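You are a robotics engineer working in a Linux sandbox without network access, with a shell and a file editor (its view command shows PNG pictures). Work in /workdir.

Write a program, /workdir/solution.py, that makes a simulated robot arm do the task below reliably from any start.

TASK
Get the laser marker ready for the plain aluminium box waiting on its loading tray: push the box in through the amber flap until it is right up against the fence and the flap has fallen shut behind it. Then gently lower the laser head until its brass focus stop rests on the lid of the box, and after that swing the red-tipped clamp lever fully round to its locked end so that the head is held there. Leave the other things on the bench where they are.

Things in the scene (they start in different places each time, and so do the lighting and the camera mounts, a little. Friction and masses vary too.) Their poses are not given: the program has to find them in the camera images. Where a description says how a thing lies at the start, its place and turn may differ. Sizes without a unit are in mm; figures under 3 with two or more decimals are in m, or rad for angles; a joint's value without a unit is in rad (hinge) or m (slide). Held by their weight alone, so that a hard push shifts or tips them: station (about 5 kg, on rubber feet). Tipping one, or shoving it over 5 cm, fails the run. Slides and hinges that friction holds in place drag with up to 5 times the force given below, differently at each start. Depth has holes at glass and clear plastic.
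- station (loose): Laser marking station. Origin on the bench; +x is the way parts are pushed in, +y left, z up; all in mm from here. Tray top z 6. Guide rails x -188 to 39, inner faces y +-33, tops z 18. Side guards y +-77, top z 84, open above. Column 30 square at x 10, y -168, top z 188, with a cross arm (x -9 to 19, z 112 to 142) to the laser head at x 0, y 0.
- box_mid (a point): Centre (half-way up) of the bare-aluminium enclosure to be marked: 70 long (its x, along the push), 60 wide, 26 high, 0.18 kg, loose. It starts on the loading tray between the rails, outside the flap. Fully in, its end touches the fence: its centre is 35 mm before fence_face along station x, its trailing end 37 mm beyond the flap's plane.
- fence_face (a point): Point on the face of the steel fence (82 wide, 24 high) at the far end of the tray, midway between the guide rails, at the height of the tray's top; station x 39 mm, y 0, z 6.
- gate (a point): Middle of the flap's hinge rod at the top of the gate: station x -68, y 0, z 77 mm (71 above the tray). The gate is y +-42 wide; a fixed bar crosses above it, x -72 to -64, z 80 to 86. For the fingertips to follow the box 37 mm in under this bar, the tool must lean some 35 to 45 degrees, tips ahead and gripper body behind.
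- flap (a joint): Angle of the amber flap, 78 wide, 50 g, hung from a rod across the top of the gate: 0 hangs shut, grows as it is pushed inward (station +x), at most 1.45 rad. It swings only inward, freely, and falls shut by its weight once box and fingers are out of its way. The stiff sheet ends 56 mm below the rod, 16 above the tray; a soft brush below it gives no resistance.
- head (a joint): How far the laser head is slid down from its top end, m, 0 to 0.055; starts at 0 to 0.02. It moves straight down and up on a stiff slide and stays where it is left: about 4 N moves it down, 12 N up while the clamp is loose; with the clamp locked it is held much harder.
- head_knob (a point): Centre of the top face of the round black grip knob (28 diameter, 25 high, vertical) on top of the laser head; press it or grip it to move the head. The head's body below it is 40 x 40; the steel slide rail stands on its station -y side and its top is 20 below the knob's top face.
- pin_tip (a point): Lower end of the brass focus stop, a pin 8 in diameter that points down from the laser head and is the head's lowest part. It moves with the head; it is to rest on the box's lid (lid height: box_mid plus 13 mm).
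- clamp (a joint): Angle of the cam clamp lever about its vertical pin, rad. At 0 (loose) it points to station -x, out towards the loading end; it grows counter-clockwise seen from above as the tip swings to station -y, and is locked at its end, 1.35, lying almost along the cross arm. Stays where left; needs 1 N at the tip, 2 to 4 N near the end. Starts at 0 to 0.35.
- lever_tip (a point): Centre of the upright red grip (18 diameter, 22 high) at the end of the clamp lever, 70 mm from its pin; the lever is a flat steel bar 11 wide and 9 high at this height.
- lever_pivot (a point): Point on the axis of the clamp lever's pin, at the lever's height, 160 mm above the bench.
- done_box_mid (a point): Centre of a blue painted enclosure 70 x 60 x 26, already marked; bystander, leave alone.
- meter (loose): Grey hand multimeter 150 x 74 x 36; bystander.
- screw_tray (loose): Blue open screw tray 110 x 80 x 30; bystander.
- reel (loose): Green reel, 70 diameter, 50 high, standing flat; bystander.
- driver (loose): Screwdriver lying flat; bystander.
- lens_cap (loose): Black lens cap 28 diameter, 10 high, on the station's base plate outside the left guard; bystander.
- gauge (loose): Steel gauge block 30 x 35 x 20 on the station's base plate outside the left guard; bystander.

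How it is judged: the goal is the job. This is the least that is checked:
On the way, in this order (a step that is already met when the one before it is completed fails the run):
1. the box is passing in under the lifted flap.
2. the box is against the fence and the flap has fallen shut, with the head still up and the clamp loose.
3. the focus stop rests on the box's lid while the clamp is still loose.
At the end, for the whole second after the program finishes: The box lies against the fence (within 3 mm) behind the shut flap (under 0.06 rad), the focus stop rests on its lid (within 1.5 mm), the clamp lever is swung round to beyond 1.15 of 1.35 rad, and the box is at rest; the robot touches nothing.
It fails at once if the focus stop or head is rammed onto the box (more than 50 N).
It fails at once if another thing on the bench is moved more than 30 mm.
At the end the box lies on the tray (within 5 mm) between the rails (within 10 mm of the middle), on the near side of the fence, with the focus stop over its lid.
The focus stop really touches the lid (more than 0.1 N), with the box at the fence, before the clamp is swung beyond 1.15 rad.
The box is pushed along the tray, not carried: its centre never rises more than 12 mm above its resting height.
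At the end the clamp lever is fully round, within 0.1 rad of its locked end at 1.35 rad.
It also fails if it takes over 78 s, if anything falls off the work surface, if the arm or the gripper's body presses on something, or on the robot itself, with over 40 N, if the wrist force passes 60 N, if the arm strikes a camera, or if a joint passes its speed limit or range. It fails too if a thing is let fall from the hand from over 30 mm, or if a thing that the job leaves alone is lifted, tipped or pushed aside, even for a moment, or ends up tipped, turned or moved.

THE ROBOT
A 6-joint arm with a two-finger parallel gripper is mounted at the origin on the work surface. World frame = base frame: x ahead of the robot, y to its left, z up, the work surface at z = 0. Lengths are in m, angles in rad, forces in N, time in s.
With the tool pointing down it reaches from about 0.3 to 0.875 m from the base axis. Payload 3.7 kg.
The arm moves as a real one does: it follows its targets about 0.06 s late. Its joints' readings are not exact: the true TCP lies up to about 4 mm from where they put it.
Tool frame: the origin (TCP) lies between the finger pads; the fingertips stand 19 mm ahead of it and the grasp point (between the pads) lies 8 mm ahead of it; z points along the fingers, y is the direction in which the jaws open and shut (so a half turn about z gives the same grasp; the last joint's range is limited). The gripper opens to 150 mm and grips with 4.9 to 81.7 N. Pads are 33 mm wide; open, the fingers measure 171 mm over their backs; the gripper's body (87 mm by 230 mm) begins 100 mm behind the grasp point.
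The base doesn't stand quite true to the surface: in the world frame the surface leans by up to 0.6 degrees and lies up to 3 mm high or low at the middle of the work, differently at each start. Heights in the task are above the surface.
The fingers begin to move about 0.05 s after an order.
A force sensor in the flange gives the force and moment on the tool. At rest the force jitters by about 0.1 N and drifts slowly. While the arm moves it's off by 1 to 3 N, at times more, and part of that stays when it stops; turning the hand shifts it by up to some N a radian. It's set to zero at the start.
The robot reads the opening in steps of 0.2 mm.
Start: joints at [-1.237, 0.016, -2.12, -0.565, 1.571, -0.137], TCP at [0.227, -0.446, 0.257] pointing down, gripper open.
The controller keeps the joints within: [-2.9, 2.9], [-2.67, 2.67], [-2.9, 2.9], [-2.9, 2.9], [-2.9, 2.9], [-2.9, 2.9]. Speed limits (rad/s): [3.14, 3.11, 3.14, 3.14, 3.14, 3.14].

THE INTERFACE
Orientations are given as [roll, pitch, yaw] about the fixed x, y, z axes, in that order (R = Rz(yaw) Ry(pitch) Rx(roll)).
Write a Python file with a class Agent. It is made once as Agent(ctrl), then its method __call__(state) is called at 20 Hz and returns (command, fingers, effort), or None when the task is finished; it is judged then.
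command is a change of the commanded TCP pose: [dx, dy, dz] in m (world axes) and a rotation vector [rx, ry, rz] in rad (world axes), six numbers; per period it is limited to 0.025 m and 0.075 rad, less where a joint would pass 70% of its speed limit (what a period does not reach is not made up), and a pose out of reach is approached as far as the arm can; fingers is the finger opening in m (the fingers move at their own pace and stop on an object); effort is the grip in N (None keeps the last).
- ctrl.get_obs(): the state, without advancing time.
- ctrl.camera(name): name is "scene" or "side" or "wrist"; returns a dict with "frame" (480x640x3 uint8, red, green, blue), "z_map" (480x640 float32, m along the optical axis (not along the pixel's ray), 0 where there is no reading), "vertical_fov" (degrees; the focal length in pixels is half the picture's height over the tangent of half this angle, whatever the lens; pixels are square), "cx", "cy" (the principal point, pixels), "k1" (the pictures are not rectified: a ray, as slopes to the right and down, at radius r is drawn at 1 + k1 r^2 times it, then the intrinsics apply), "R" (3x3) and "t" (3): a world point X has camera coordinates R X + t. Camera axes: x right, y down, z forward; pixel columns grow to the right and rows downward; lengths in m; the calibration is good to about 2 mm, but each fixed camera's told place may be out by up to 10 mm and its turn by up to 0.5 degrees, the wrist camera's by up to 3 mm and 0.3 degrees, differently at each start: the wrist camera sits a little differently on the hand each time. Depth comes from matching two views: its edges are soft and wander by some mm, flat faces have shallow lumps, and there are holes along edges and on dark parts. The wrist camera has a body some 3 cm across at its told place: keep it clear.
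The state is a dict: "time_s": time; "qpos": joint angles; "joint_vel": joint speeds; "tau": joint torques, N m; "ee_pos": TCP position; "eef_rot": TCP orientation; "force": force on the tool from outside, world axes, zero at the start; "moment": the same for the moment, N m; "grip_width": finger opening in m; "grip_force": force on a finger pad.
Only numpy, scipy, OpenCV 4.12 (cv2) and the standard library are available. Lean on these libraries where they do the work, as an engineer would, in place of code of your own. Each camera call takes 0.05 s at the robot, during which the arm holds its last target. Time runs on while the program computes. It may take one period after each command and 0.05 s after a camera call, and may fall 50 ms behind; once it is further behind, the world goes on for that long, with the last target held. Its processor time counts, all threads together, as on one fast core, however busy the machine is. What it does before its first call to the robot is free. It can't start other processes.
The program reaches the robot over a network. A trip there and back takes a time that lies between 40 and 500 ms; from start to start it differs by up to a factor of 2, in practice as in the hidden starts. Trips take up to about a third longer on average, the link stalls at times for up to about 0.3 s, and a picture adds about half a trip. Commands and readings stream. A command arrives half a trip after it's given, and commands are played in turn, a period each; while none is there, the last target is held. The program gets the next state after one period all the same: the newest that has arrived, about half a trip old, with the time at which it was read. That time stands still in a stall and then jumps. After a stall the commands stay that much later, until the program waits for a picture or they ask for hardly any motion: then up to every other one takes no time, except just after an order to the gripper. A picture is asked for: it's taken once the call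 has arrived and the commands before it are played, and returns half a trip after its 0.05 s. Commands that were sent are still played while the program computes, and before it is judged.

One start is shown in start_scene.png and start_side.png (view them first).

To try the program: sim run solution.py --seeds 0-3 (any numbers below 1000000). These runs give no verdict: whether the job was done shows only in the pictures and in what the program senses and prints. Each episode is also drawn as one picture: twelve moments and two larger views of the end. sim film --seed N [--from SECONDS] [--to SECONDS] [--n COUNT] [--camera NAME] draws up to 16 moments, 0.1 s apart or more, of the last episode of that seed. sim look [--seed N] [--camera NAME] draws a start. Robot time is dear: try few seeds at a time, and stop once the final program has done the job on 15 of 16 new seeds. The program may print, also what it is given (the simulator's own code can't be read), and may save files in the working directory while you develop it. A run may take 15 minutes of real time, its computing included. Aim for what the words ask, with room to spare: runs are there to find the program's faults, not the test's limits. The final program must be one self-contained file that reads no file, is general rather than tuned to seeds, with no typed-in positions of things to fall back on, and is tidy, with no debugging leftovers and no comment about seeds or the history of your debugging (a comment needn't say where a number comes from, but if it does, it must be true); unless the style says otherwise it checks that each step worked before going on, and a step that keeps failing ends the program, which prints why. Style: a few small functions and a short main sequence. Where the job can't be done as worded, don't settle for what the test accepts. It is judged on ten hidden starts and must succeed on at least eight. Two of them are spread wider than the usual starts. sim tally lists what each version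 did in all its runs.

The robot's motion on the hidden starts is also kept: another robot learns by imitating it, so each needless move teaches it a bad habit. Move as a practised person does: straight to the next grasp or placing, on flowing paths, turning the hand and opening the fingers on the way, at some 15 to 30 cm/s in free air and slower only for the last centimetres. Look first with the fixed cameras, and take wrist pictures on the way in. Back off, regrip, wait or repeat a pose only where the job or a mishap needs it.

View /workdir/start_scene.png

View /workdir/start_side.png

```bash
cd /workdir; ls -la; sim --help; sim run --help; sim look --help; sim film --help; nproc; python3 -V
```

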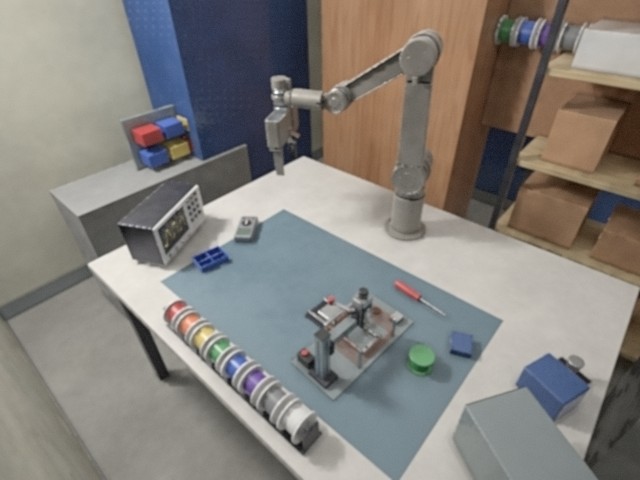

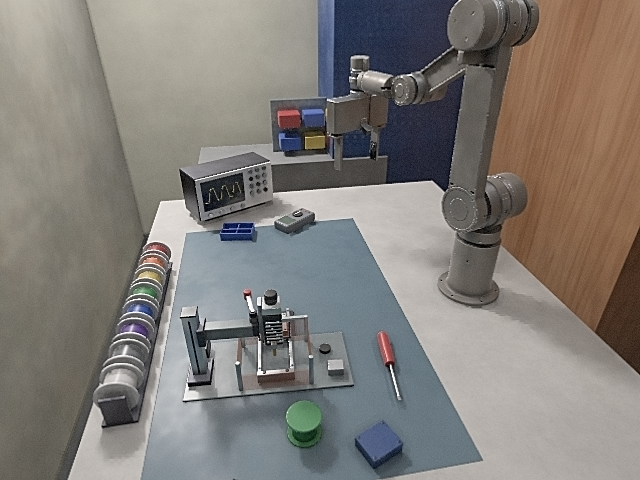

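```text
total 852
drwxr-xr-x  3 agent agent   4096 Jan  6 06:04 .
drwxr-xr-x 23 root  root    4096 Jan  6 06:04 ..
drwxr-xr-x  2 agent agent   4096 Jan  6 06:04 pics
-rw-r--r--  1 agent agent 396764 Jan  1  1970 start_scene.png
-rw-r--r--  1 agent agent 459215 Jan  1  1970 start_side.png
usage: sim [-h] {run,look,film,tally} ...

positional arguments:
  {run,look,film,tally}

options:
  -h, --help            show this help message and exit
usage: sim run [-h] [--seeds SEEDS] [--film] program

positional arguments:
  program

options:
  -h, --help     show this help message and exit
  --seeds SEEDS
  --film
usage: sim look [-h] [--seed SEED] [--camera CAMERA]

options:
  -h, --help       show this help message and exit
  --seed SEED
  --camera CAMERA
usage: sim film [-h] [--seed SEED] [--from START] [--to STOP] [--n N]
                [--camera CAMERA]

options:
  -h, --help       show this help message and exit
  --seed SEED
  --from START
  --to STOP
  --n N
  --camera CAMERA
4
Python 3.13.15
```

```bash
cd /workdir; mkdir -p data; cat > cap.py <<'E'
import numpy as np, pickle, time, os
class Agent:
    def __init__(s, ctrl):
        s.c=ctrl; s.n=0
    def __call__(s, st):
        d={'st':st}
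        for n in ('scene','side','wrist'):
            d[n]=s.c.camera(n); print(n, s.c.get_obs()['time_s'])
        k=len([f for f in os.listdir('/workdir/data') if f.startswith('cap')])
        fn='/workdir/data/cap_%d.pkl'%int(abs(d['scene']['t'][0])*1e6)
        pickle.dump(d,open(fn,'wb'))
        print(fn, st, {k:v for k,v in d['wrist'].items() if k not in('frame','z_map')})
        return None
E
sim run cap.py --seeds 0-7; ls data pics
```

```text
seed 0: ran (2.04 s)
  peaks (forces smoothed over 0.04 s; joint_speed as a share of its limit): {'wrist_N': 0.03, 'joint_speed': 0.0}
  printed:
    scene 0.1917
    side 0.4333
    wrist 0.675
    /workdir/data/cap_326938.pkl {'time_s': 0.0, 'qpos': array([-1.23681129,  0.01617428, -2.11961719, -0.56426815,  1.5708024 ,
           -0.13683215]), 'joint_vel': array([ 0.00180893, -0.00325886, -0.00250328, -0.00066734, -0.00290335,
           -0.00015051]), 'tau': array([-4.33224006e-02, -2.10007039e+01,  1.82797726e+01, -4.77807318e+00,
           -8.86635447e-03,  4.44698450e-03]), 'ee_pos': array([ 0.22676229, -0.44544228,  0.25728789]), 'eef_rot': array([-3.14148747e+00,  7.19365401e-04, -1.09997911e+00]), 'force': array([0., 0., 0.]), 'moment': array([-7.20445265e-05, -1.01368950e-03,  6.13191323e-04]), 'grip_force': 0.0, 'grip_width': 0.149947} {'vertical_fov': 71.81075721714527, 'cx': 320.274723831394, 'cy': 240.01612516403355, 'k1': -0.030700500301536152, 'R': array([[-8.91167161e-01, -4.53675044e-01,  2.16199182e-04],
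           [-4.41338188e-01,  8.67043696e-01,  2.31205174e-01],
           [-1.05079471e-01,  2.05947041e-01, -9.72904991e-01]]), 't': array([-0.02099289,  0.45535522,  0.56575117])}
seed 1: ran (1.92 s)
  peaks (forces smoothed over 0.04 s; joint_speed as a share of its limit): {'wrist_N': 0.02, 'joint_speed': 0.0}
  printed:
    scene 0.15
    side 0.35
    wrist 0.5667
    /workdir/data/cap_322511.pkl {'time_s': 0.0, 'qpos': array([-1.23680038,  0.01641226, -2.11962314, -0.56428391,  1.57080202,
           -0.13679246]), 'joint_vel': array([-0.00053976,  0.00052259, -0.00298295, -0.00078084,  0.00360016,
            0.00310242]), 'tau': array([ 1.42706555e-01, -1.73388995e+01,  1.82110496e+01, -4.77076325e+00,
            1.71391052e-02,  1.06067342e-02]), 'ee_pos': array([ 0.22676619, -0.44543733,  0.25717049]), 'eef_rot': array([-3.14145676e+00,  9.45463745e-04, -1.10000787e+00]), 'force': array([0., 0., 0.]), 'moment': array([0.01174924, 0.00783237, 0.00442724]), 'grip_force': 0.0, 'grip_width': 0.149947} {'vertical_fov': 71.81075721714527, 'cx': 320.274723831394, 'cy': 240.01612516403355, 'k1': -0.030700500301536152, 'R': array([[-8.91168942e-01, -4.53671564e-01,  1.70198055e-04],
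           [-4.41305243e-01,  8.66964055e-01,  2.31566426e-01],
           [-1.05202658e-01,  2.06289697e-01, -9.72819079e-01]]), 't': array([-0.02098357,  0.45527193,  0.56573128])}
seed 2: ran (2.11 s)
  peaks (forces smoothed over 0.04 s; joint_speed as a share of its limit): {'wrist_N': 0.03, 'joint_speed': 0.0}
  printed:
    scene 0.1917
    side 0.4583
    wrist 0.7333
    /workdir/data/cap_349555.pkl {'time_s': 0.0, 'qpos': array([-1.23677535,  0.01619279, -2.11962751, -0.56426966,  1.57079166,
           -0.13678038]), 'joint_vel': array([-0.0010246 , -0.00384778,  0.00190483,  0.00105595,  0.00188668,
           -0.00261052]), 'tau': array([-8.66147513e-02, -2.10150470e+01,  1.82838196e+01, -4.77899074e+00,
           -1.11341241e-02, -8.34699719e-03]), 'ee_pos': array([ 0.22677424, -0.44543088,  0.257274  ]), 'eef_rot': array([-3.14149442e+00,  7.47907204e-04, -1.09999493e+00]), 'force': array([0., 0., 0.]), 'moment': array([-0.00018036,  0.00170691,  0.00128717]), 'grip_force': 0.0, 'grip_width': 0.149947} {'vertical_fov': 71.81075721714527, 'cx': 320.274723831394, 'cy': 240.01612516403355, 'k1': -0.030700500301536152, 'R': array([[-8.91166759e-01, -4.53675834e-01,  2.15563373e-04],
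           [-4.41339373e-01,  8.67043797e-01,  2.31202534e-01],
           [-1.05077905e-01,  2.05944876e-01, -9.72905618e-01]]), 't': array([-0.02099568,  0.45535515,  0.56575325])}
seed 3: ran (2.04 s)
  peaks (forces smoothed over 0.04 s; joint_speed as a share of its limit): {'wrist_N': 0.04, 'joint_speed': 0.0}
  printed:
    scene 0.1833
    side 0.4333
    wrist 0.6833
    /workdir/data/cap_353877.pkl {'time_s': 0.0, 'qpos': array([-1.23678791,  0.01618405, -2.12046878, -0.56427558,  1.57083115,
           -0.13680028]), 'joint_vel': array([-0.00165381, -0.00061919,  0.00034664,  0.00175936, -0.00072631,
           -0.00163699]), 'tau': array([-1.72836788e-01, -2.11660079e+01,  1.67262556e+01, -4.75290767e+00,
           -1.46446654e-02, -1.82134558e-03]), 'ee_pos': array([ 0.22665936, -0.44508774,  0.25686883]), 'eef_rot': array([-3.14134255e+00,  1.56141225e-03, -1.09998746e+00]), 'force': array([0., 0., 0.]), 'moment': array([-0.00924952,  0.00144873,  0.00705114]), 'grip_force': 0.0, 'grip_width': 0.149947} {'vertical_fov': 71.81075721714527, 'cx': 320.274723831394, 'cy': 240.01612516403355, 'k1': -0.030700500301536152, 'R': array([[-8.91165915e-01, -4.53677531e-01,  1.00473968e-04],
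           [-4.41279169e-01,  8.66862996e-01,  2.31994054e-01],
           [-1.05337587e-01,  2.06700856e-01, -9.72717199e-01]]), 't': array([-0.02091461,  0.45480791,  0.5656249 ])}
seed 4: ran (2.23 s)
  peaks (forces smoothed over 0.04 s; joint_speed as a share of its limit): {'wrist_N': 0.02, 'joint_speed': 0.0}
  printed:
    scene 0.2167
    side 0.525
    wrist 0.8417
    /workdir/data/cap_310183.pkl {'time_s': 0.0, 'qpos': array([-1.23679633,  0.01618195, -2.12045892, -0.56426412,  1.57080583,
           -0.13680139]), 'joint_vel': array([-0.00025395, -0.00158042, -0.00086702, -0.00228452, -0.0016677 ,
            0.00072116]), 'tau': array([ 1.15527182e-01, -2.11347228e+01,  1.67344586e+01, -4.76277073e+00,
           -7.22293339e-03, -6.20664560e-03]), 'ee_pos': array([ 0.22664989, -0.44509307,  0.25687226]), 'eef_rot': array([-3.14136771e+00,  1.56436065e-03, -1.09999477e+00]), 'force': array([0., 0., 0.]), 'moment': array([ 0.00164079, -0.00306883,  0.01436062]), 'grip_force': 0.0, 'grip_width': 0.149947} {'vertical_fov': 71.81075721714527, 'cx': 320.274723831394, 'cy': 240.01612516403355, 'k1': -0.030700500301536152, 'R': array([[-8.91168683e-01, -4.53672091e-01,  1.08058140e-04],
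           [-4.41271971e-01,  8.66865824e-01,  2.31997178e-01],
           [-1.05344317e-01,  2.06700936e-01, -9.72716453e-01]]), 't': array([-0.02091601,  0.45480735,  0.56562509])}
seed 5: ran (1.96 s)
  peaks (forces smoothed over 0.04 s; joint_speed as a share of its limit): {'wrist_N': 0.02, 'joint_speed': 0.0}
  printed:
    scene 0.1583
    side 0.3833
    wrist 0.6083
    /workdir/data/cap_363037.pkl {'time_s': 0.0, 'qpos': array([-1.23678895,  0.01639344, -2.12046647, -0.56429736,  1.57081306,
           -0.13682005]), 'joint_vel': array([ 0.00109049,  0.00375698, -0.00190662, -0.00167088,  0.00128884,
            0.00023047]), 'tau': array([-7.63202114e-02, -1.72336050e+01,  1.67918555e+01, -4.76749731e+00,
           -2.25384679e-02,  5.20834171e-03]), 'ee_pos': array([ 0.22665544, -0.44509224,  0.25677098]), 'eef_rot': array([-3.14133518e+00,  1.74743406e-03, -1.09996869e+00]), 'force': array([0., 0., 0.]), 'moment': array([-0.01382052, -0.00486083, -0.00117908]), 'grip_force': 0.0, 'grip_width': 0.149947} {'vertical_fov': 71.81075721714527, 'cx': 320.274723831394, 'cy': 240.01612516403355, 'k1': -0.030700500301536152, 'R': array([[-8.91166755e-01, -4.53675889e-01,  4.72568014e-05],
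           [-4.41244960e-01,  8.66772581e-01,  2.32396595e-01],
           [-1.05473693e-01,  2.07083268e-01, -9.72621108e-01]]), 't': array([-0.02090301,  0.45469472,  0.5656003 ])}
seed 6: ran (1.98 s)
  peaks (forces smoothed over 0.04 s; joint_speed as a share of its limit): {'wrist_N': 0.02, 'joint_speed': 0.0}
  printed:
    scene 0.1667
    side 0.3917
    wrist 0.625
    /workdir/data/cap_332896.pkl {'time_s': 0.0, 'qpos': array([-1.23681569,  0.01639302, -2.12046495, -0.56428198,  1.57078135,
           -0.13678281]), 'joint_vel': array([-0.00187664,  0.00287466,  0.00050346, -0.00199514, -0.00087194,
            0.00074467]), 'tau': array([ 9.32769876e-02, -1.73091039e+01,  1.67668997e+01, -4.75603060e+00,
            1.40207987e-02,  5.07556299e-03]), 'ee_pos': array([ 0.22663474, -0.44509787,  0.25676867]), 'eef_rot': array([-3.14136482e+00,  1.76508213e-03, -1.10003267e+00]), 'force': array([0., 0., 0.]), 'moment': array([ 0.00170941, -0.00924892,  0.00637747]), 'grip_force': 0.0, 'grip_width': 0.149947} {'vertical_fov': 71.81075721714527, 'cx': 320.274723831394, 'cy': 240.01612516403355, 'k1': -0.030700500301536152, 'R': array([[-8.91168445e-01, -4.53672569e-01,  5.16629396e-05],
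           [-4.41240879e-01,  8.66774809e-01,  2.32396034e-01],
           [-1.05476486e-01,  2.07081217e-01, -9.72621242e-01]]), 't': array([-0.02090198,  0.45469705,  0.56559878])}
seed 7: ran (2.23 s)
  peaks (forces smoothed over 0.04 s; joint_speed as a share of its limit): {'wrist_N': 0.04, 'joint_speed': 0.0}
  printed:
    scene 0.225
    side 0.5417
    wrist 0.85
    /workdir/data/cap_342943.pkl {'time_s': 0.0, 'qpos': array([-1.23680456,  0.01619264, -2.12046858, -0.5643032 ,  1.57081251,
           -0.13681507]), 'joint_vel': array([-0.00147833, -0.00194328,  0.00012605,  0.00075908,  0.00271723,
           -0.00246649]), 'tau': array([-1.46186887e-01, -2.10010603e+01,  1.67796972e+01, -4.74958089e+00,
           -2.42451746e-02, -1.60093119e-02]), 'ee_pos': array([ 0.22664973, -0.44509977,  0.25687055]), 'eef_rot': array([-3.14136363e+00,  1.54489152e-03, -1.09998933e+00]), 'force': array([0., 0., 0.]), 'moment': array([ 0.01089915, -0.00379898, -0.01006323]), 'grip_force': 0.0, 'grip_width': 0.149947} {'vertical_fov': 71.81075721714527, 'cx': 320.274723831394, 'cy': 240.01612516403355, 'k1': -0.030700500301536152, 'R': array([[-8.91165860e-01, -4.53677639e-01,  1.00556215e-04],
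           [-4.41278424e-01,  8.66861315e-01,  2.32001753e-01],
           [-1.05341176e-01,  2.06707668e-01, -9.72715363e-01]]), 't': array([-0.02091182,  0.45480494,  0.56562367])}
8 run
data:
cap_310183.pkl
cap_322511.pkl
cap_326938.pkl
cap_332896.pkl
cap_342943.pkl
cap_349555.pkl
cap_353877.pkl
cap_363037.pkl

pics:
```

```bash
cd /workdir/data; i=0; for n in 326938 322511 349555 353877 310183 363037 332896 342943; do mv cap_$n.pkl s$i.pkl; i=$((i+1)); done; cd ..
cat > v.py <<'E'
import pickle,cv2,numpy as np
D=[pickle.load(open(f'data/s{i}.pkl','rb')) for i in range(8)]
for n in('scene','side'):
    print({k:v for k,v in D[0][n].items() if k not in('frame','z_map')}, -D[0][n]['R'].T@D[0][n]['t'])
    im=[d[n]['frame'][...,::-1] for d in D]
    cv2.imwrite(f'pics/all_{n}.png',np.vstack([np.hstack(im[:3]),np.hstack(im[3:6]),np.hstack(im[6:]+[cv2.applyColorMap((D[7][n]['z_map']*150).clip(0,255).astype('u1'),2)])]))
cv2.imwrite('pics/w.png',D[0]['wrist']['frame'][...,::-1])
E
python3 v.py; python3 -c "import matplotlib; print(1)"
```

View /workdir/pics/all_scene.png

View /workdir/pics/all_side.png

View /workdir/pics/w.png

```text
{'vertical_fov': 63.75422058331623, 'cx': 321.14736214970026, 'cy': 241.3136391705284, 'k1': -0.003589468362056575, 'R': array([[-0.67366249,  0.73887473,  0.01558785],
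       [ 0.45932394,  0.43512179, -0.77439689],
       [-0.57896491, -0.51452227, -0.63250808]]), 't': array([ 0.32693808, -0.05199655,  1.62514319])} [1.18503006 0.61723091 0.98255397]
{'vertical_fov': 58.45985431267637, 'cx': 318.64577507305853, 'cy': 242.45402965674808, 'k1': 0.008921966716046774, 'R': array([[-0.99027757,  0.13734947,  0.02203308],
       [ 0.05176936,  0.51090219, -0.8580786 ],
       [-0.12911339, -0.84859535, -0.51304547]]), 't': array([0.44323242, 0.14383057, 1.20915392])} [0.58759507 0.89172131 0.7340031 ]
Traceback (most recent call last):
  File "<string>", line 1, in <module>
    import matplotlib; print(1)
    ^^^^^^^^^^^^^^^^^
ModuleNotFoundError: No module named 'matplotlib'
```

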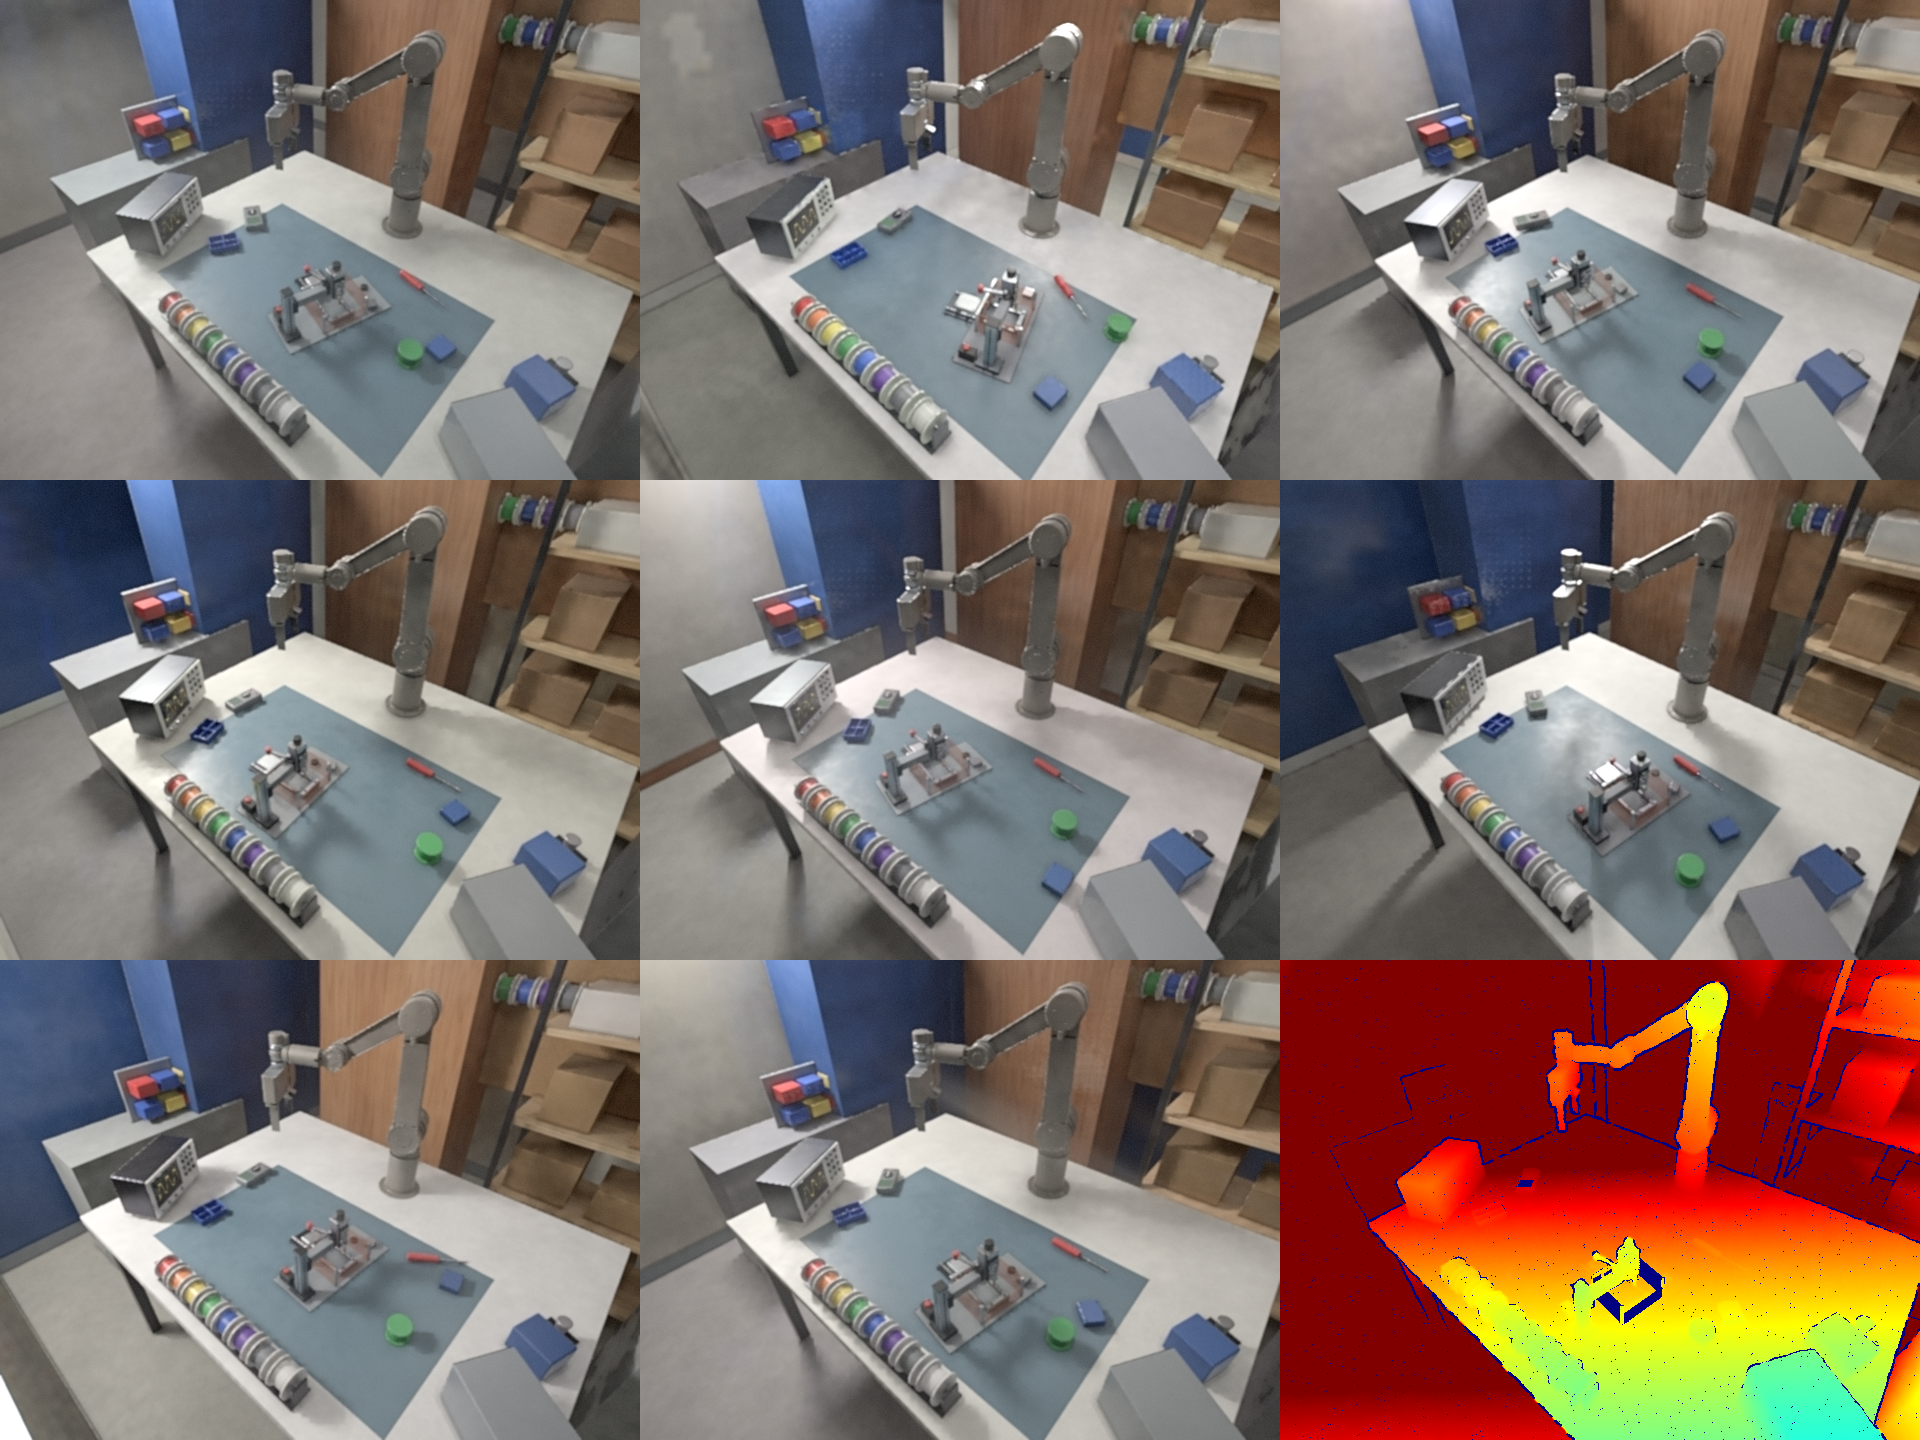

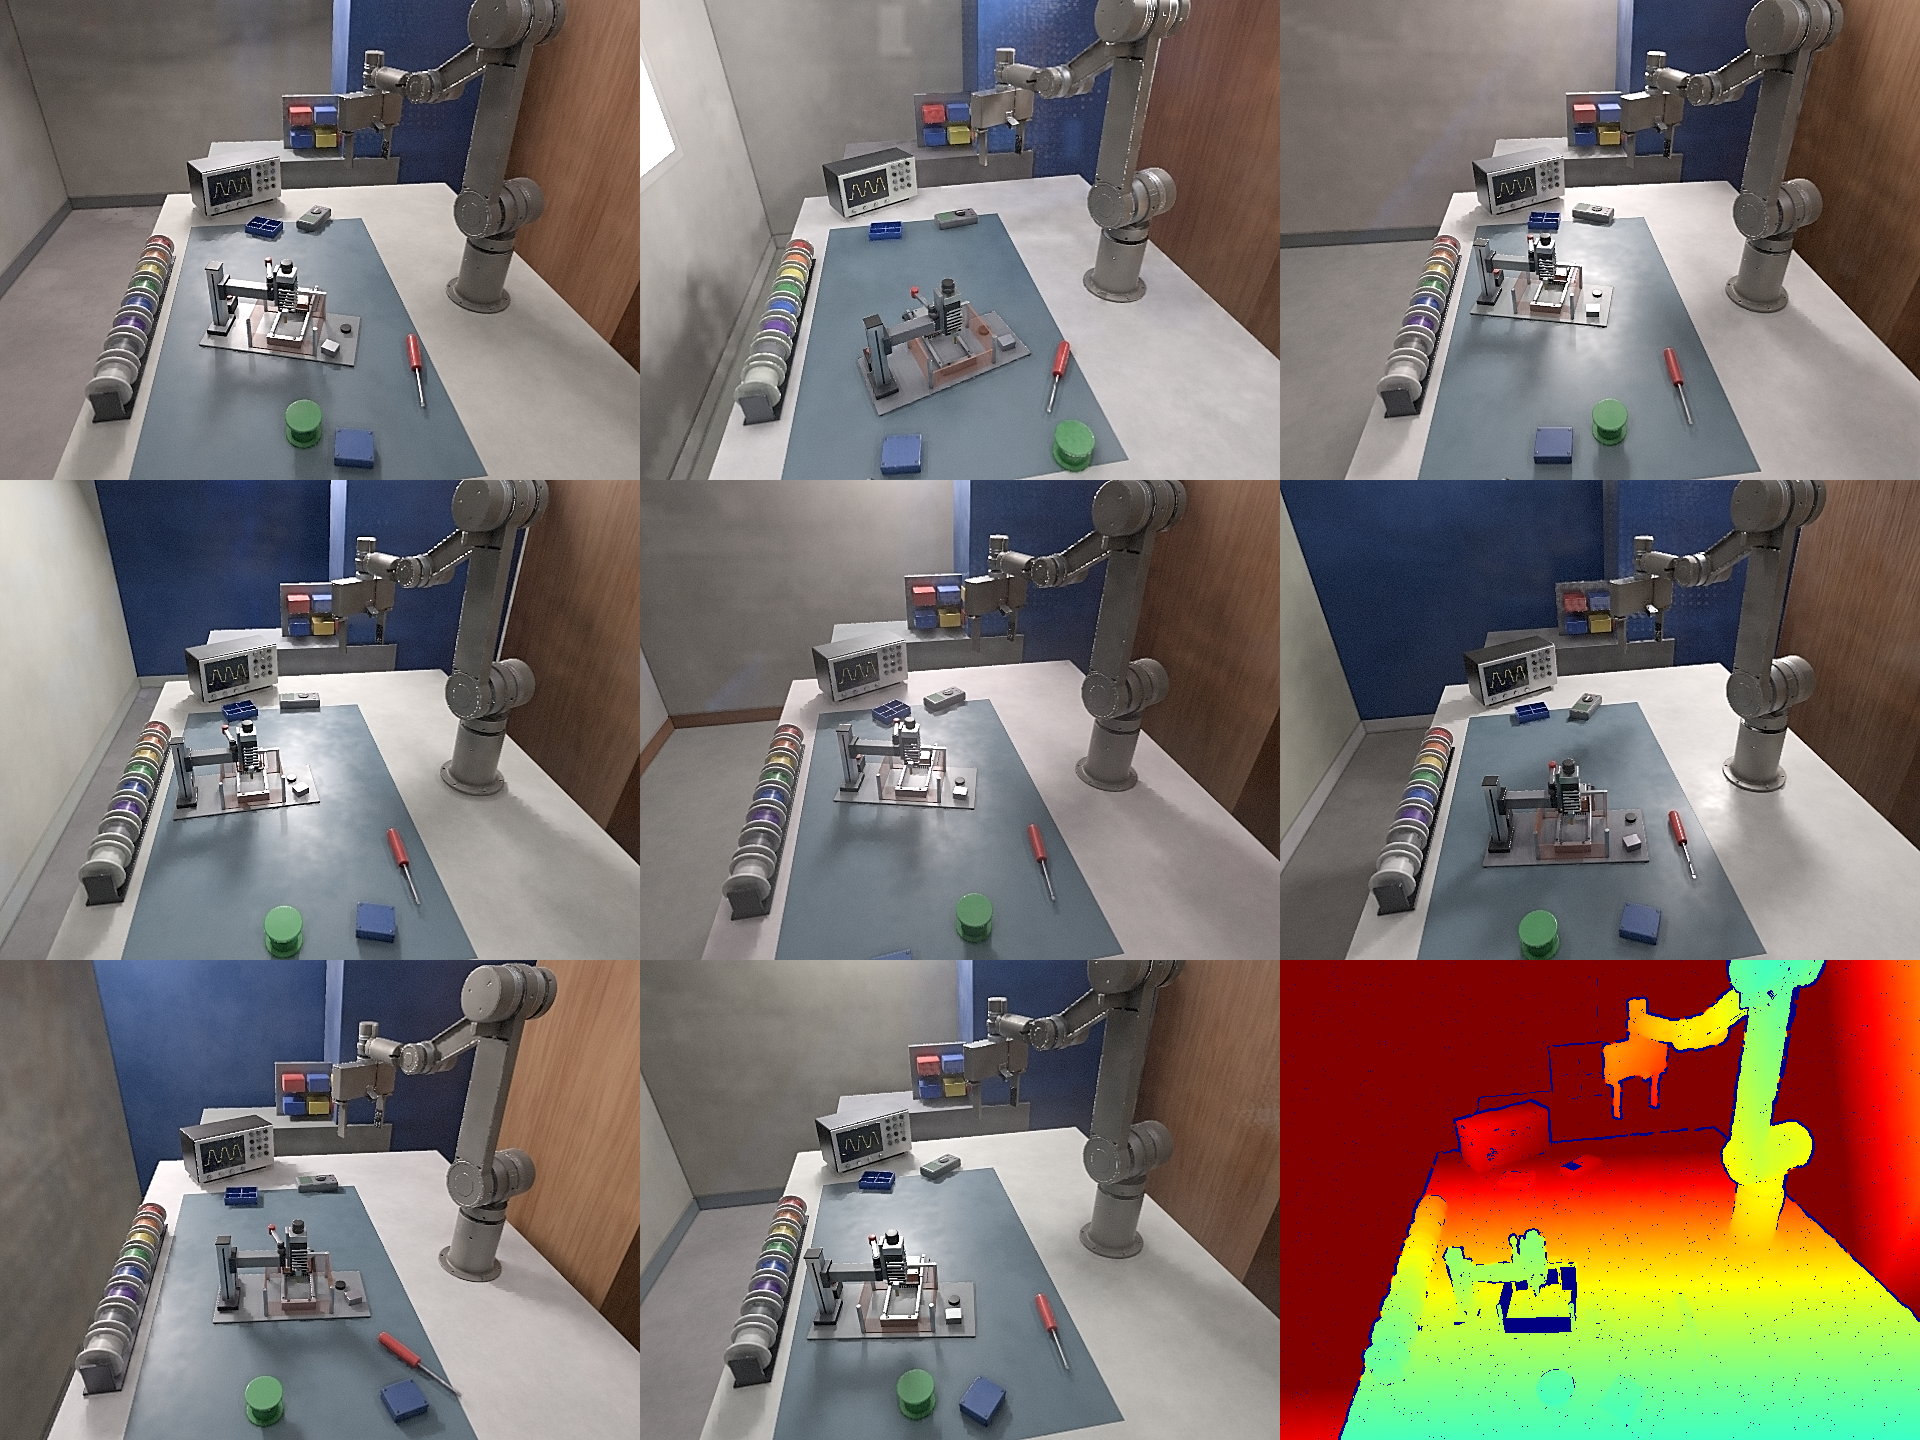

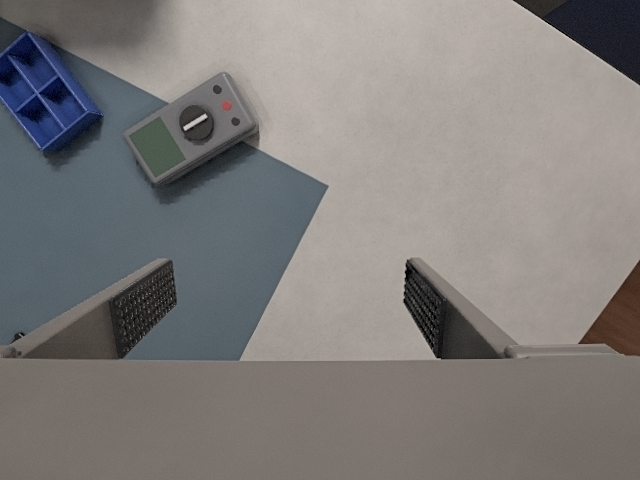

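```bash
cd /workdir; cat > util.py <<'E'
import pickle,cv2,numpy as np
from scipy.spatial.transform import Rotation as Rot
def cloud(c):
    h,w=c['z_map'].shape; f=h/2/np.tan(np.radians(c['vertical_fov'])/2)
    u,v=np.meshgrid(np.arange(w),np.arange(h)); d=np.dstack([(u-c['cx'])/f,(v-c['cy'])/f]); r=d.copy()
    for _ in range(4): r=d/(1+c['k1']*(r**2).sum(-1,keepdims=True))
    P=np.dstack([r,np.ones((h,w))])*c['z_map'][...,None]
    return (P-c['t'])@c['R']
def ortho(P,col,ax,lo,hi,s=2000,up=1):
    o=np.argsort(P[:,ax[2]]*up); P=P[o]; col=col[o]
    W=int((hi[0]-lo[0])*s);H=int((hi[1]-lo[1])*s)
    im=np.zeros((H,W,3),'u1')
    u=((P[:,ax[0]]-lo[0])*s).astype(int); v=((hi[1]-P[:,ax[1]])*s).astype(int)
    k=(u>=0)&(u<W-2)&(v>=0)&(v<H-2)
    for a in (0,1):
        for b in (0,1): im[v[k]+a,u[k]+b]=col[k]
    return im
def hcol(z,lo,hi): return cv2.applyColorMap(((z-lo)/(hi-lo)*255).clip(0,255).astype('u1').reshape(-1,1),cv2.COLORMAP_TURBO).reshape(-1,3)
E
cat > v.py <<'E'
from util import *
np.set_printoptions(precision=4,suppress=True)
d=pickle.load(open('data/s0.pkl','rb')); c=d['wrist']; st=d['st']
R=Rot.from_euler('xyz',st['eef_rot']).as_matrix()
print('cam in tool',R.T@(-c['R'].T@c['t']-st['ee_pos']),'\n',R.T@c['R'].T)
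P=cloud(c); k=c['z_map']>0; Q=(P[k]-st['ee_pos'])@R; col=c['frame'][k][:,::-1]
m=Q[:,2]<0.05
print(c['z_map'][c['z_map']>0].min())
cv2.imwrite('pics/g.png',np.hstack([ortho(Q[m],col[m]+50,(1,2,0),(-.15,-.2),(.15,.05)),ortho(Q[m],col[m]+50,(0,2,1),(-.15,-.2),(.15,.05))]))
ims=[]
for i in (0,1):
  d=pickle.load(open(f'data/s{i}.pkl','rb')); row=[]
  for n in('scene','side'):
    c=d[n];P=cloud(c)[c['z_map']>0]; P=P[P[:,2]<.3]
    row.append(ortho(P,hcol(P[:,2],-.01,.22),(0,1,2),(.3,-.25),(.9,.3),1400))
  ims.append(np.hstack(row))
cv2.imwrite('pics/o.png',np.vstack(ims))
d=pickle.load(open(f'data/s1.pkl','rb'))
cv2.imwrite('pics/z.png',np.hstack([cv2.resize(d['side']['frame'][250:430,200:410,::-1],None,fx=4,fy=4,interpolation=2),cv2.resize(d['side']['frame'][20:200,300:480,::-1],None,fx=4,fy=4,interpolation=2)]))
E
python3 v.py
```

View /workdir/pics/o.png

View /workdir/pics/z.png

View /workdir/pics/g.png

```text
cam in tool [ 0.0738  0.0209 -0.1879] 
 [[ 0.0001 -0.9731 -0.2305]
 [ 1.     -0.      0.0003]
 [-0.0003 -0.2305  0.9731]]
0.050162353
```

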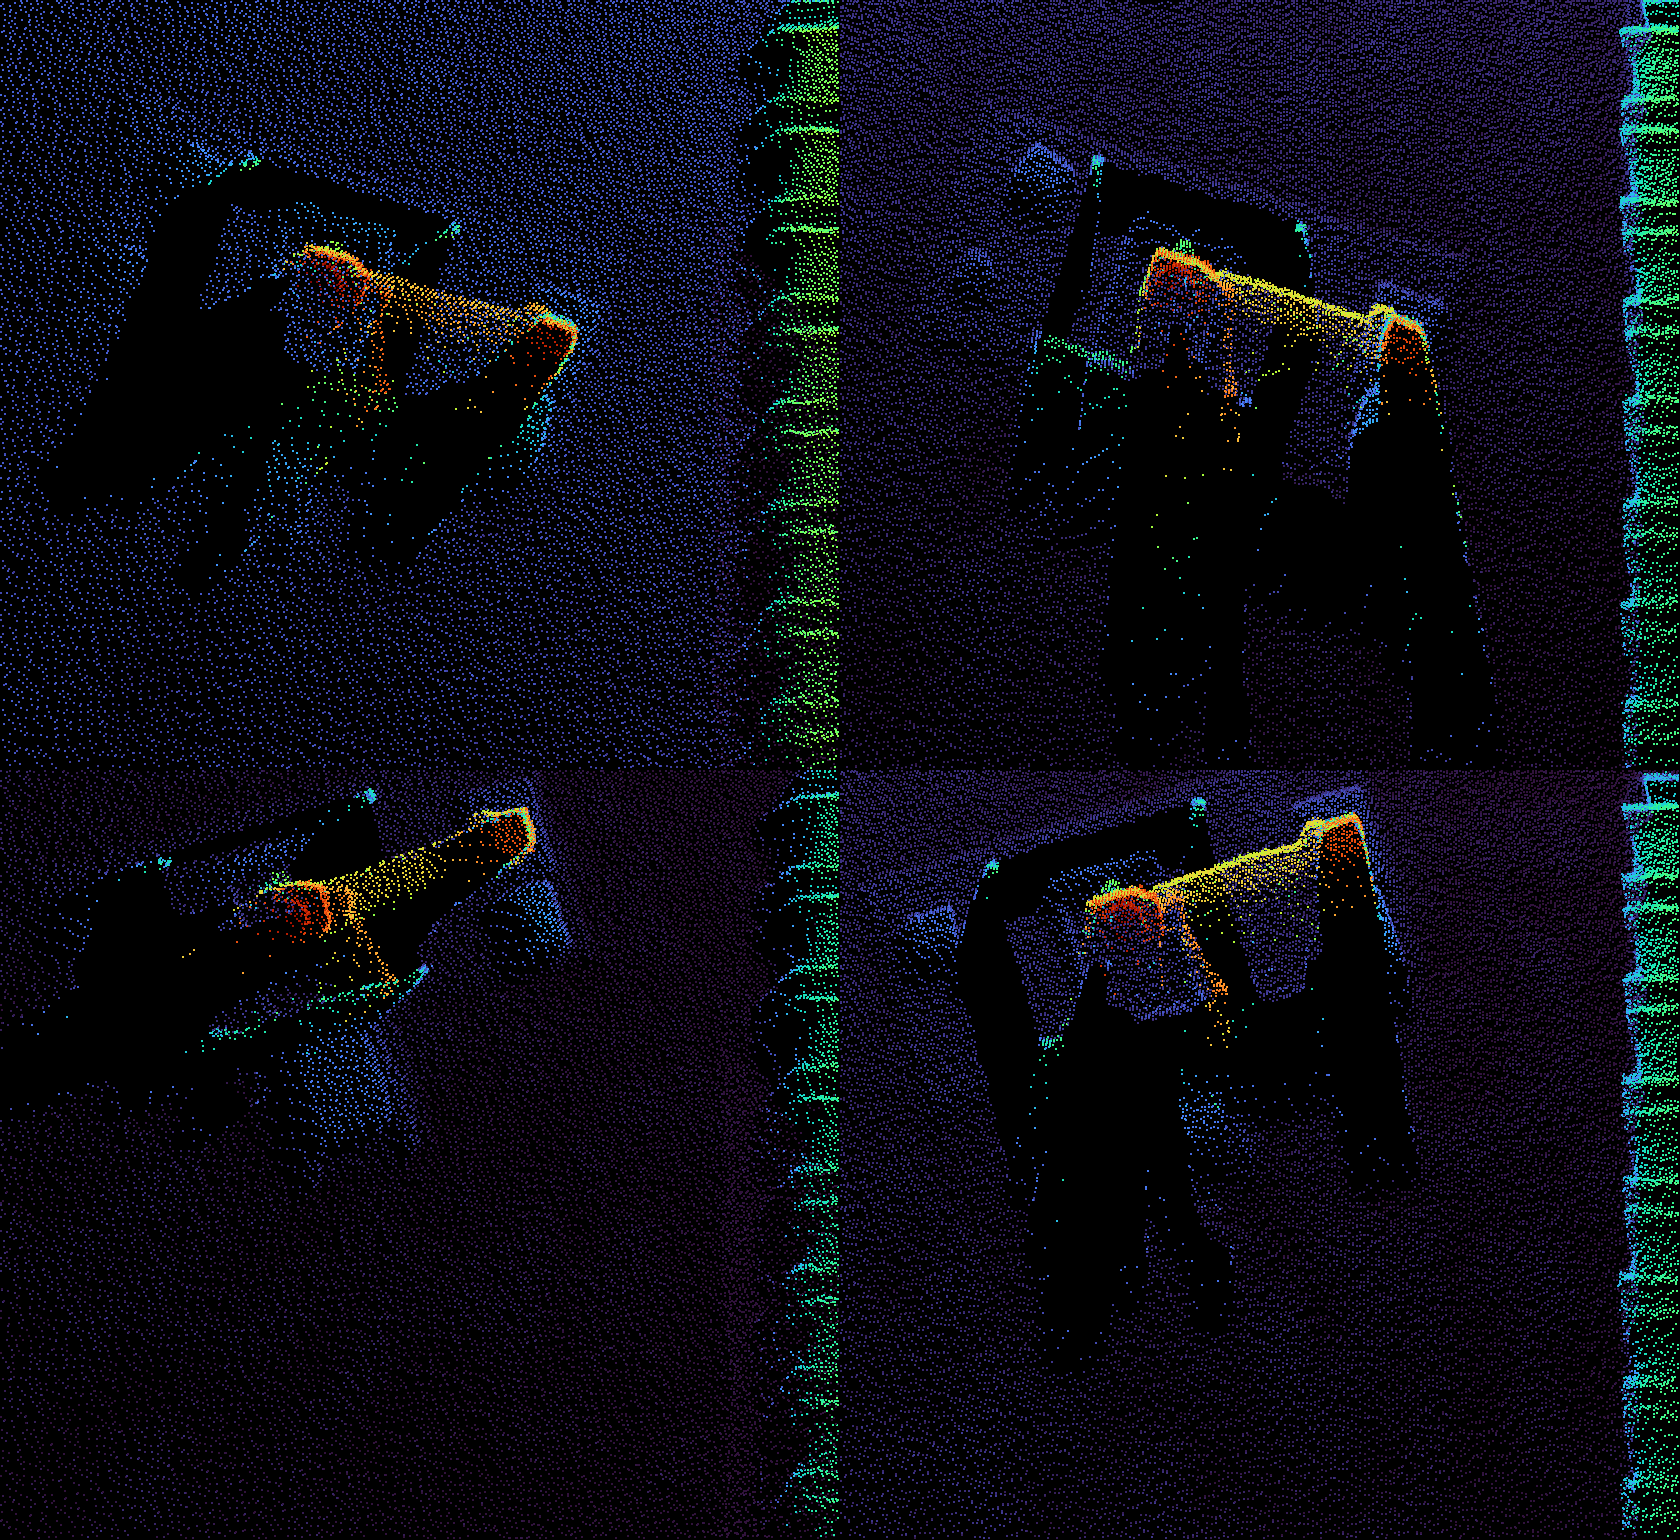

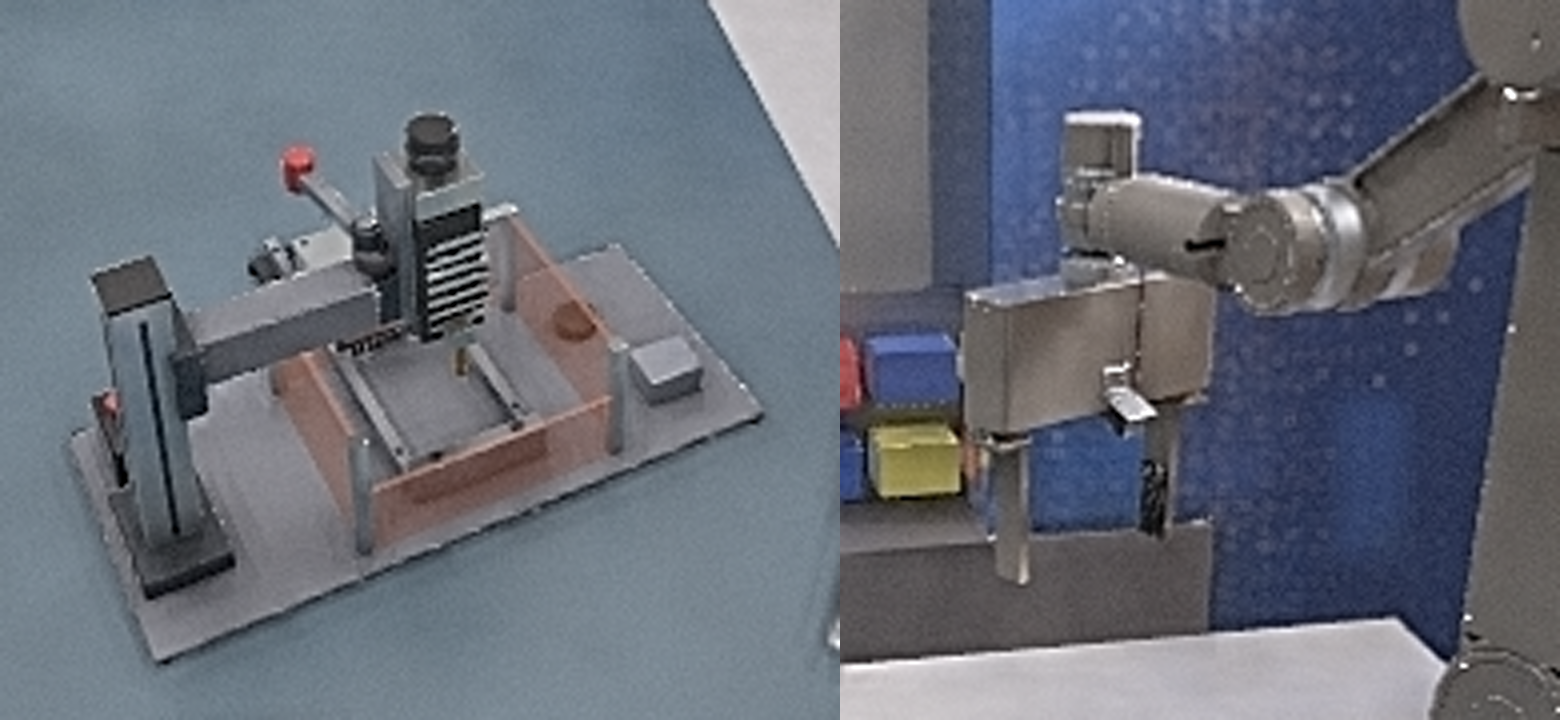

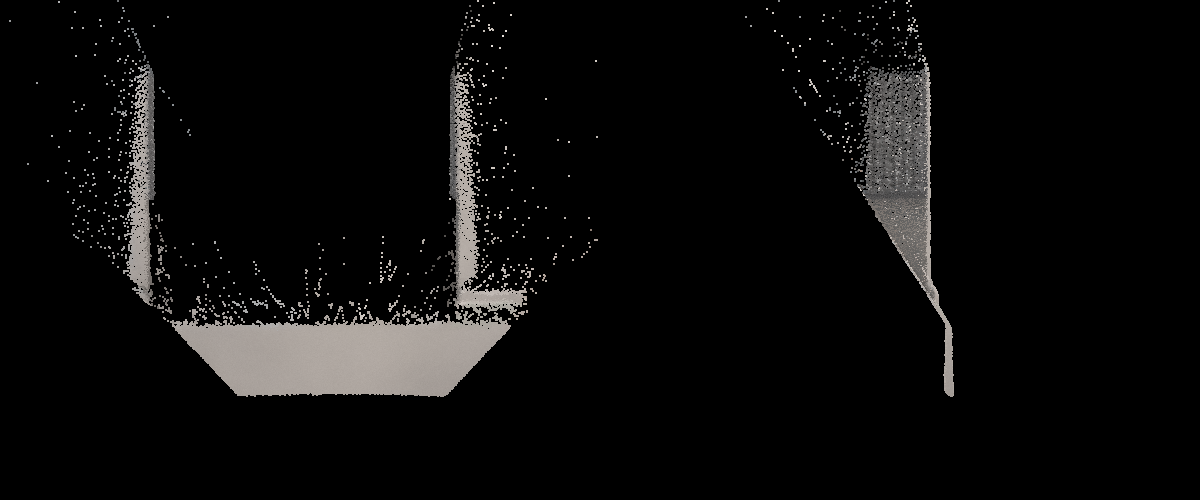

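```bash
cd /workdir; cat > base.py <<'E'
import cv2
import numpy as np
from scipy import ndimage
from scipy.optimize import least_squares
from scipy.spatial.transform import Rotation as Rot
DT=0.05
def cloud(c,step=1):
    z=c['z_map'][::step,::step]; f=240/np.tan(np.radians(c['vertical_fov'])/2)
    v,u=np.nonzero(z); d=np.c_[u*step-c['cx'],v*step-c['cy']]/f
    r=d
    for _ in range(2): r=d/(1+c['k1']*(r*r).sum(1,keepdims=True))
    return (np.c_[r,np.ones(len(r))]*z[v,u,None]-c['t'])@c['R'], c['frame'][v*step,u*step]
def level(P):
    Q=P[abs(P[:,2])<.03][::20]; A=np.c_[Q[:,:2],np.ones(len(Q))]; k=np.ones(len(Q),bool)
    for tol in(.012,.006,.004):
        w=np.linalg.lstsq(A[k],Q[k,2],rcond=None)[0]; k=abs(A@w-Q[:,2])<tol
    return w
SOL=np.array([[-5,25,-183,-153,0,188],[-9,19,-153,-30,112,142],[-20,20,-32,20,90,180],[-12,12,-12,12,170,200]])/1e3
def sdf(Q,S):
    d=np.abs(Q[:,None]-(S[:,::2]+S[:,1::2])/2)-(S[:,1::2]-S[:,::2])/2
    return (np.linalg.norm(np.maximum(d,0),axis=2)+np.minimum(d.max(2),0)).min(1)
def coarse(cams):
    Ps=[]
    for c in cams:
        P,_=cloud(c); r=np.hypot(P[:,0],P[:,1]); P=P[(r>.25)&(r<.95)&(P[:,2]>-.03)&(P[:,2]<.25)]
        w=level(P); P[:,2]-=P[:,:2]@w[:2]+w[2]; Ps.append(P[P[:,2]>.12])
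    P=np.vstack(Ps); ij=((P[:,:2]+1)/.01).astype(int); g=np.zeros((200,200)); np.add.at(g,tuple(ij.T),1)
    lab,n=ndimage.label(g>=4,np.ones((3,3))); l=lab[tuple(ij.T)]; out=[]
    for i in range(1,n+1):
        Q=P[l==i]
        if len(Q)<200: continue
        Q=Q[::len(Q)//200]; m=Q.mean(0); a=np.linalg.svd(Q[:,:2]-m[:2],full_matrices=False)[2][0]
        for s in (a,-a):
            f=lambda p: sdf((Q-[p[0],p[1],0])@Rot.from_euler('z',p[2]).as_matrix(),SOL)
            r=least_squares(f,[*(m[:2]+.07*s),np.arctan2(-s[0],s[1])],loss='cauchy',f_scale=.005,max_nfev=20)
            out.append((np.mean(abs(r.fun)<.008),r.x))
    out.sort(key=lambda o:-o[0]); return out
def tool(lean,turn=0):
    return Rot.from_euler('z',turn)*Rot.from_euler('y',-lean)*Rot.from_euler('y',np.pi)
class Base:
    def __init__(s,ctrl): s.c=ctrl; s.g=None; s.log=[]; s.w=.15
    def __call__(s,st):
        s.st=st
        if s.g is None:
            s.p=st['ee_pos'].copy(); s.r=Rot.from_euler('xyz',st['eef_rot']); s.g=s.main()
        s.log.append((st,s.p.copy(),s.r.as_quat()))
        return next(s.g,None)
    def step(s,p,r):
        c=np.r_[p-s.p,(r*s.r.inv()).as_rotvec()]; s.p=np.array(p); s.r=r
        return c,s.w,20.
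    def move(s,p,r,v=.2):
        p0,r0=s.p,s.r; d=(r*r0.inv()).as_rotvec()
        n=int(max(np.linalg.norm(p-p0)/v,np.linalg.norm(d)/.8)*1.5/DT)+2
        for i in range(1,n+1):
            u=i/n;u=u*u*(3-2*u); yield s.step(p0+(p-p0)*u,Rot.from_rotvec(d*u)*r0)
    def wait(s,n):
        for _ in range(n): yield s.step(s.p,s.r)
E
cat > v.py <<'E'
from base import *
import pickle,time
for i in range(8):
    d=pickle.load(open(f'data/s{i}.pkl','rb')); t=time.time(); o=coarse([d['scene'],d['side']]); print(time.time()-t,[(round(a,2),b.round(3)) for a,b in o[:3]])
print(tool(.5).as_matrix())
E
OMP_NUM_THREADS=1 python3 v.py
```

```text
0.3336656093597412 [(np.float64(0.92), array([0.537, 0.097, 1.259])), (np.float64(0.85), array([ 0.701,  0.05 , -1.937])), (np.float64(0.41), array([ 0.728, -0.586, -1.186]))]
0.23206663131713867 [(np.float64(0.8), array([0.504, 0.191, 1.882])), (np.float64(0.72), array([ 0.67 ,  0.249, -1.319])), (np.float64(0.46), array([ 0.724, -0.595, -1.184]))]
0.20468640327453613 [(np.float64(0.88), array([ 0.596, -0.026,  1.324])), (np.float64(0.81), array([ 0.764, -0.064, -1.883])), (np.float64(0.39), array([ 0.588, -0.663,  2.166]))]
0.18868470191955566 [(np.float64(0.89), array([ 0.613, -0.018,  1.627])), (np.float64(0.83), array([ 0.784, -0.003, -1.571])), (np.float64(0.45), array([ 0.717, -0.596, -1.186]))]
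0.17855548858642578 [(np.float64(0.86), array([ 0.549, -0.04 ,  1.311])), (np.float64(0.83), array([ 0.722, -0.081, -1.884])), (np.float64(0.46), array([ 0.711, -0.602, -1.191]))]
0.18847274780273438 [(np.float64(0.86), array([0.535, 0.159, 1.435])), (np.float64(0.76), array([ 0.699,  0.142, -1.762])), (np.float64(0.44), array([ 0.595, -0.669,  2.165]))]
0.1937086582183838 [(np.float64(0.84), array([0.503, 0.089, 1.477])), (np.float64(0.75), array([ 0.669,  0.078, -1.73 ])), (np.float64(0.35), array([ 0.591, -0.653,  2.096]))]
0.18904852867126465 [(np.float64(0.8), array([0.597, 0.166, 1.391])), (np.float64(0.73), array([ 0.765,  0.141, -1.805])), (np.float64(0.38), array([ 0.723, -0.588, -1.187]))]
[[-0.87758256  0.          0.47942554]
 [ 0.          1.          0.        ]
 [-0.47942554  0.         -0.87758256]]
```

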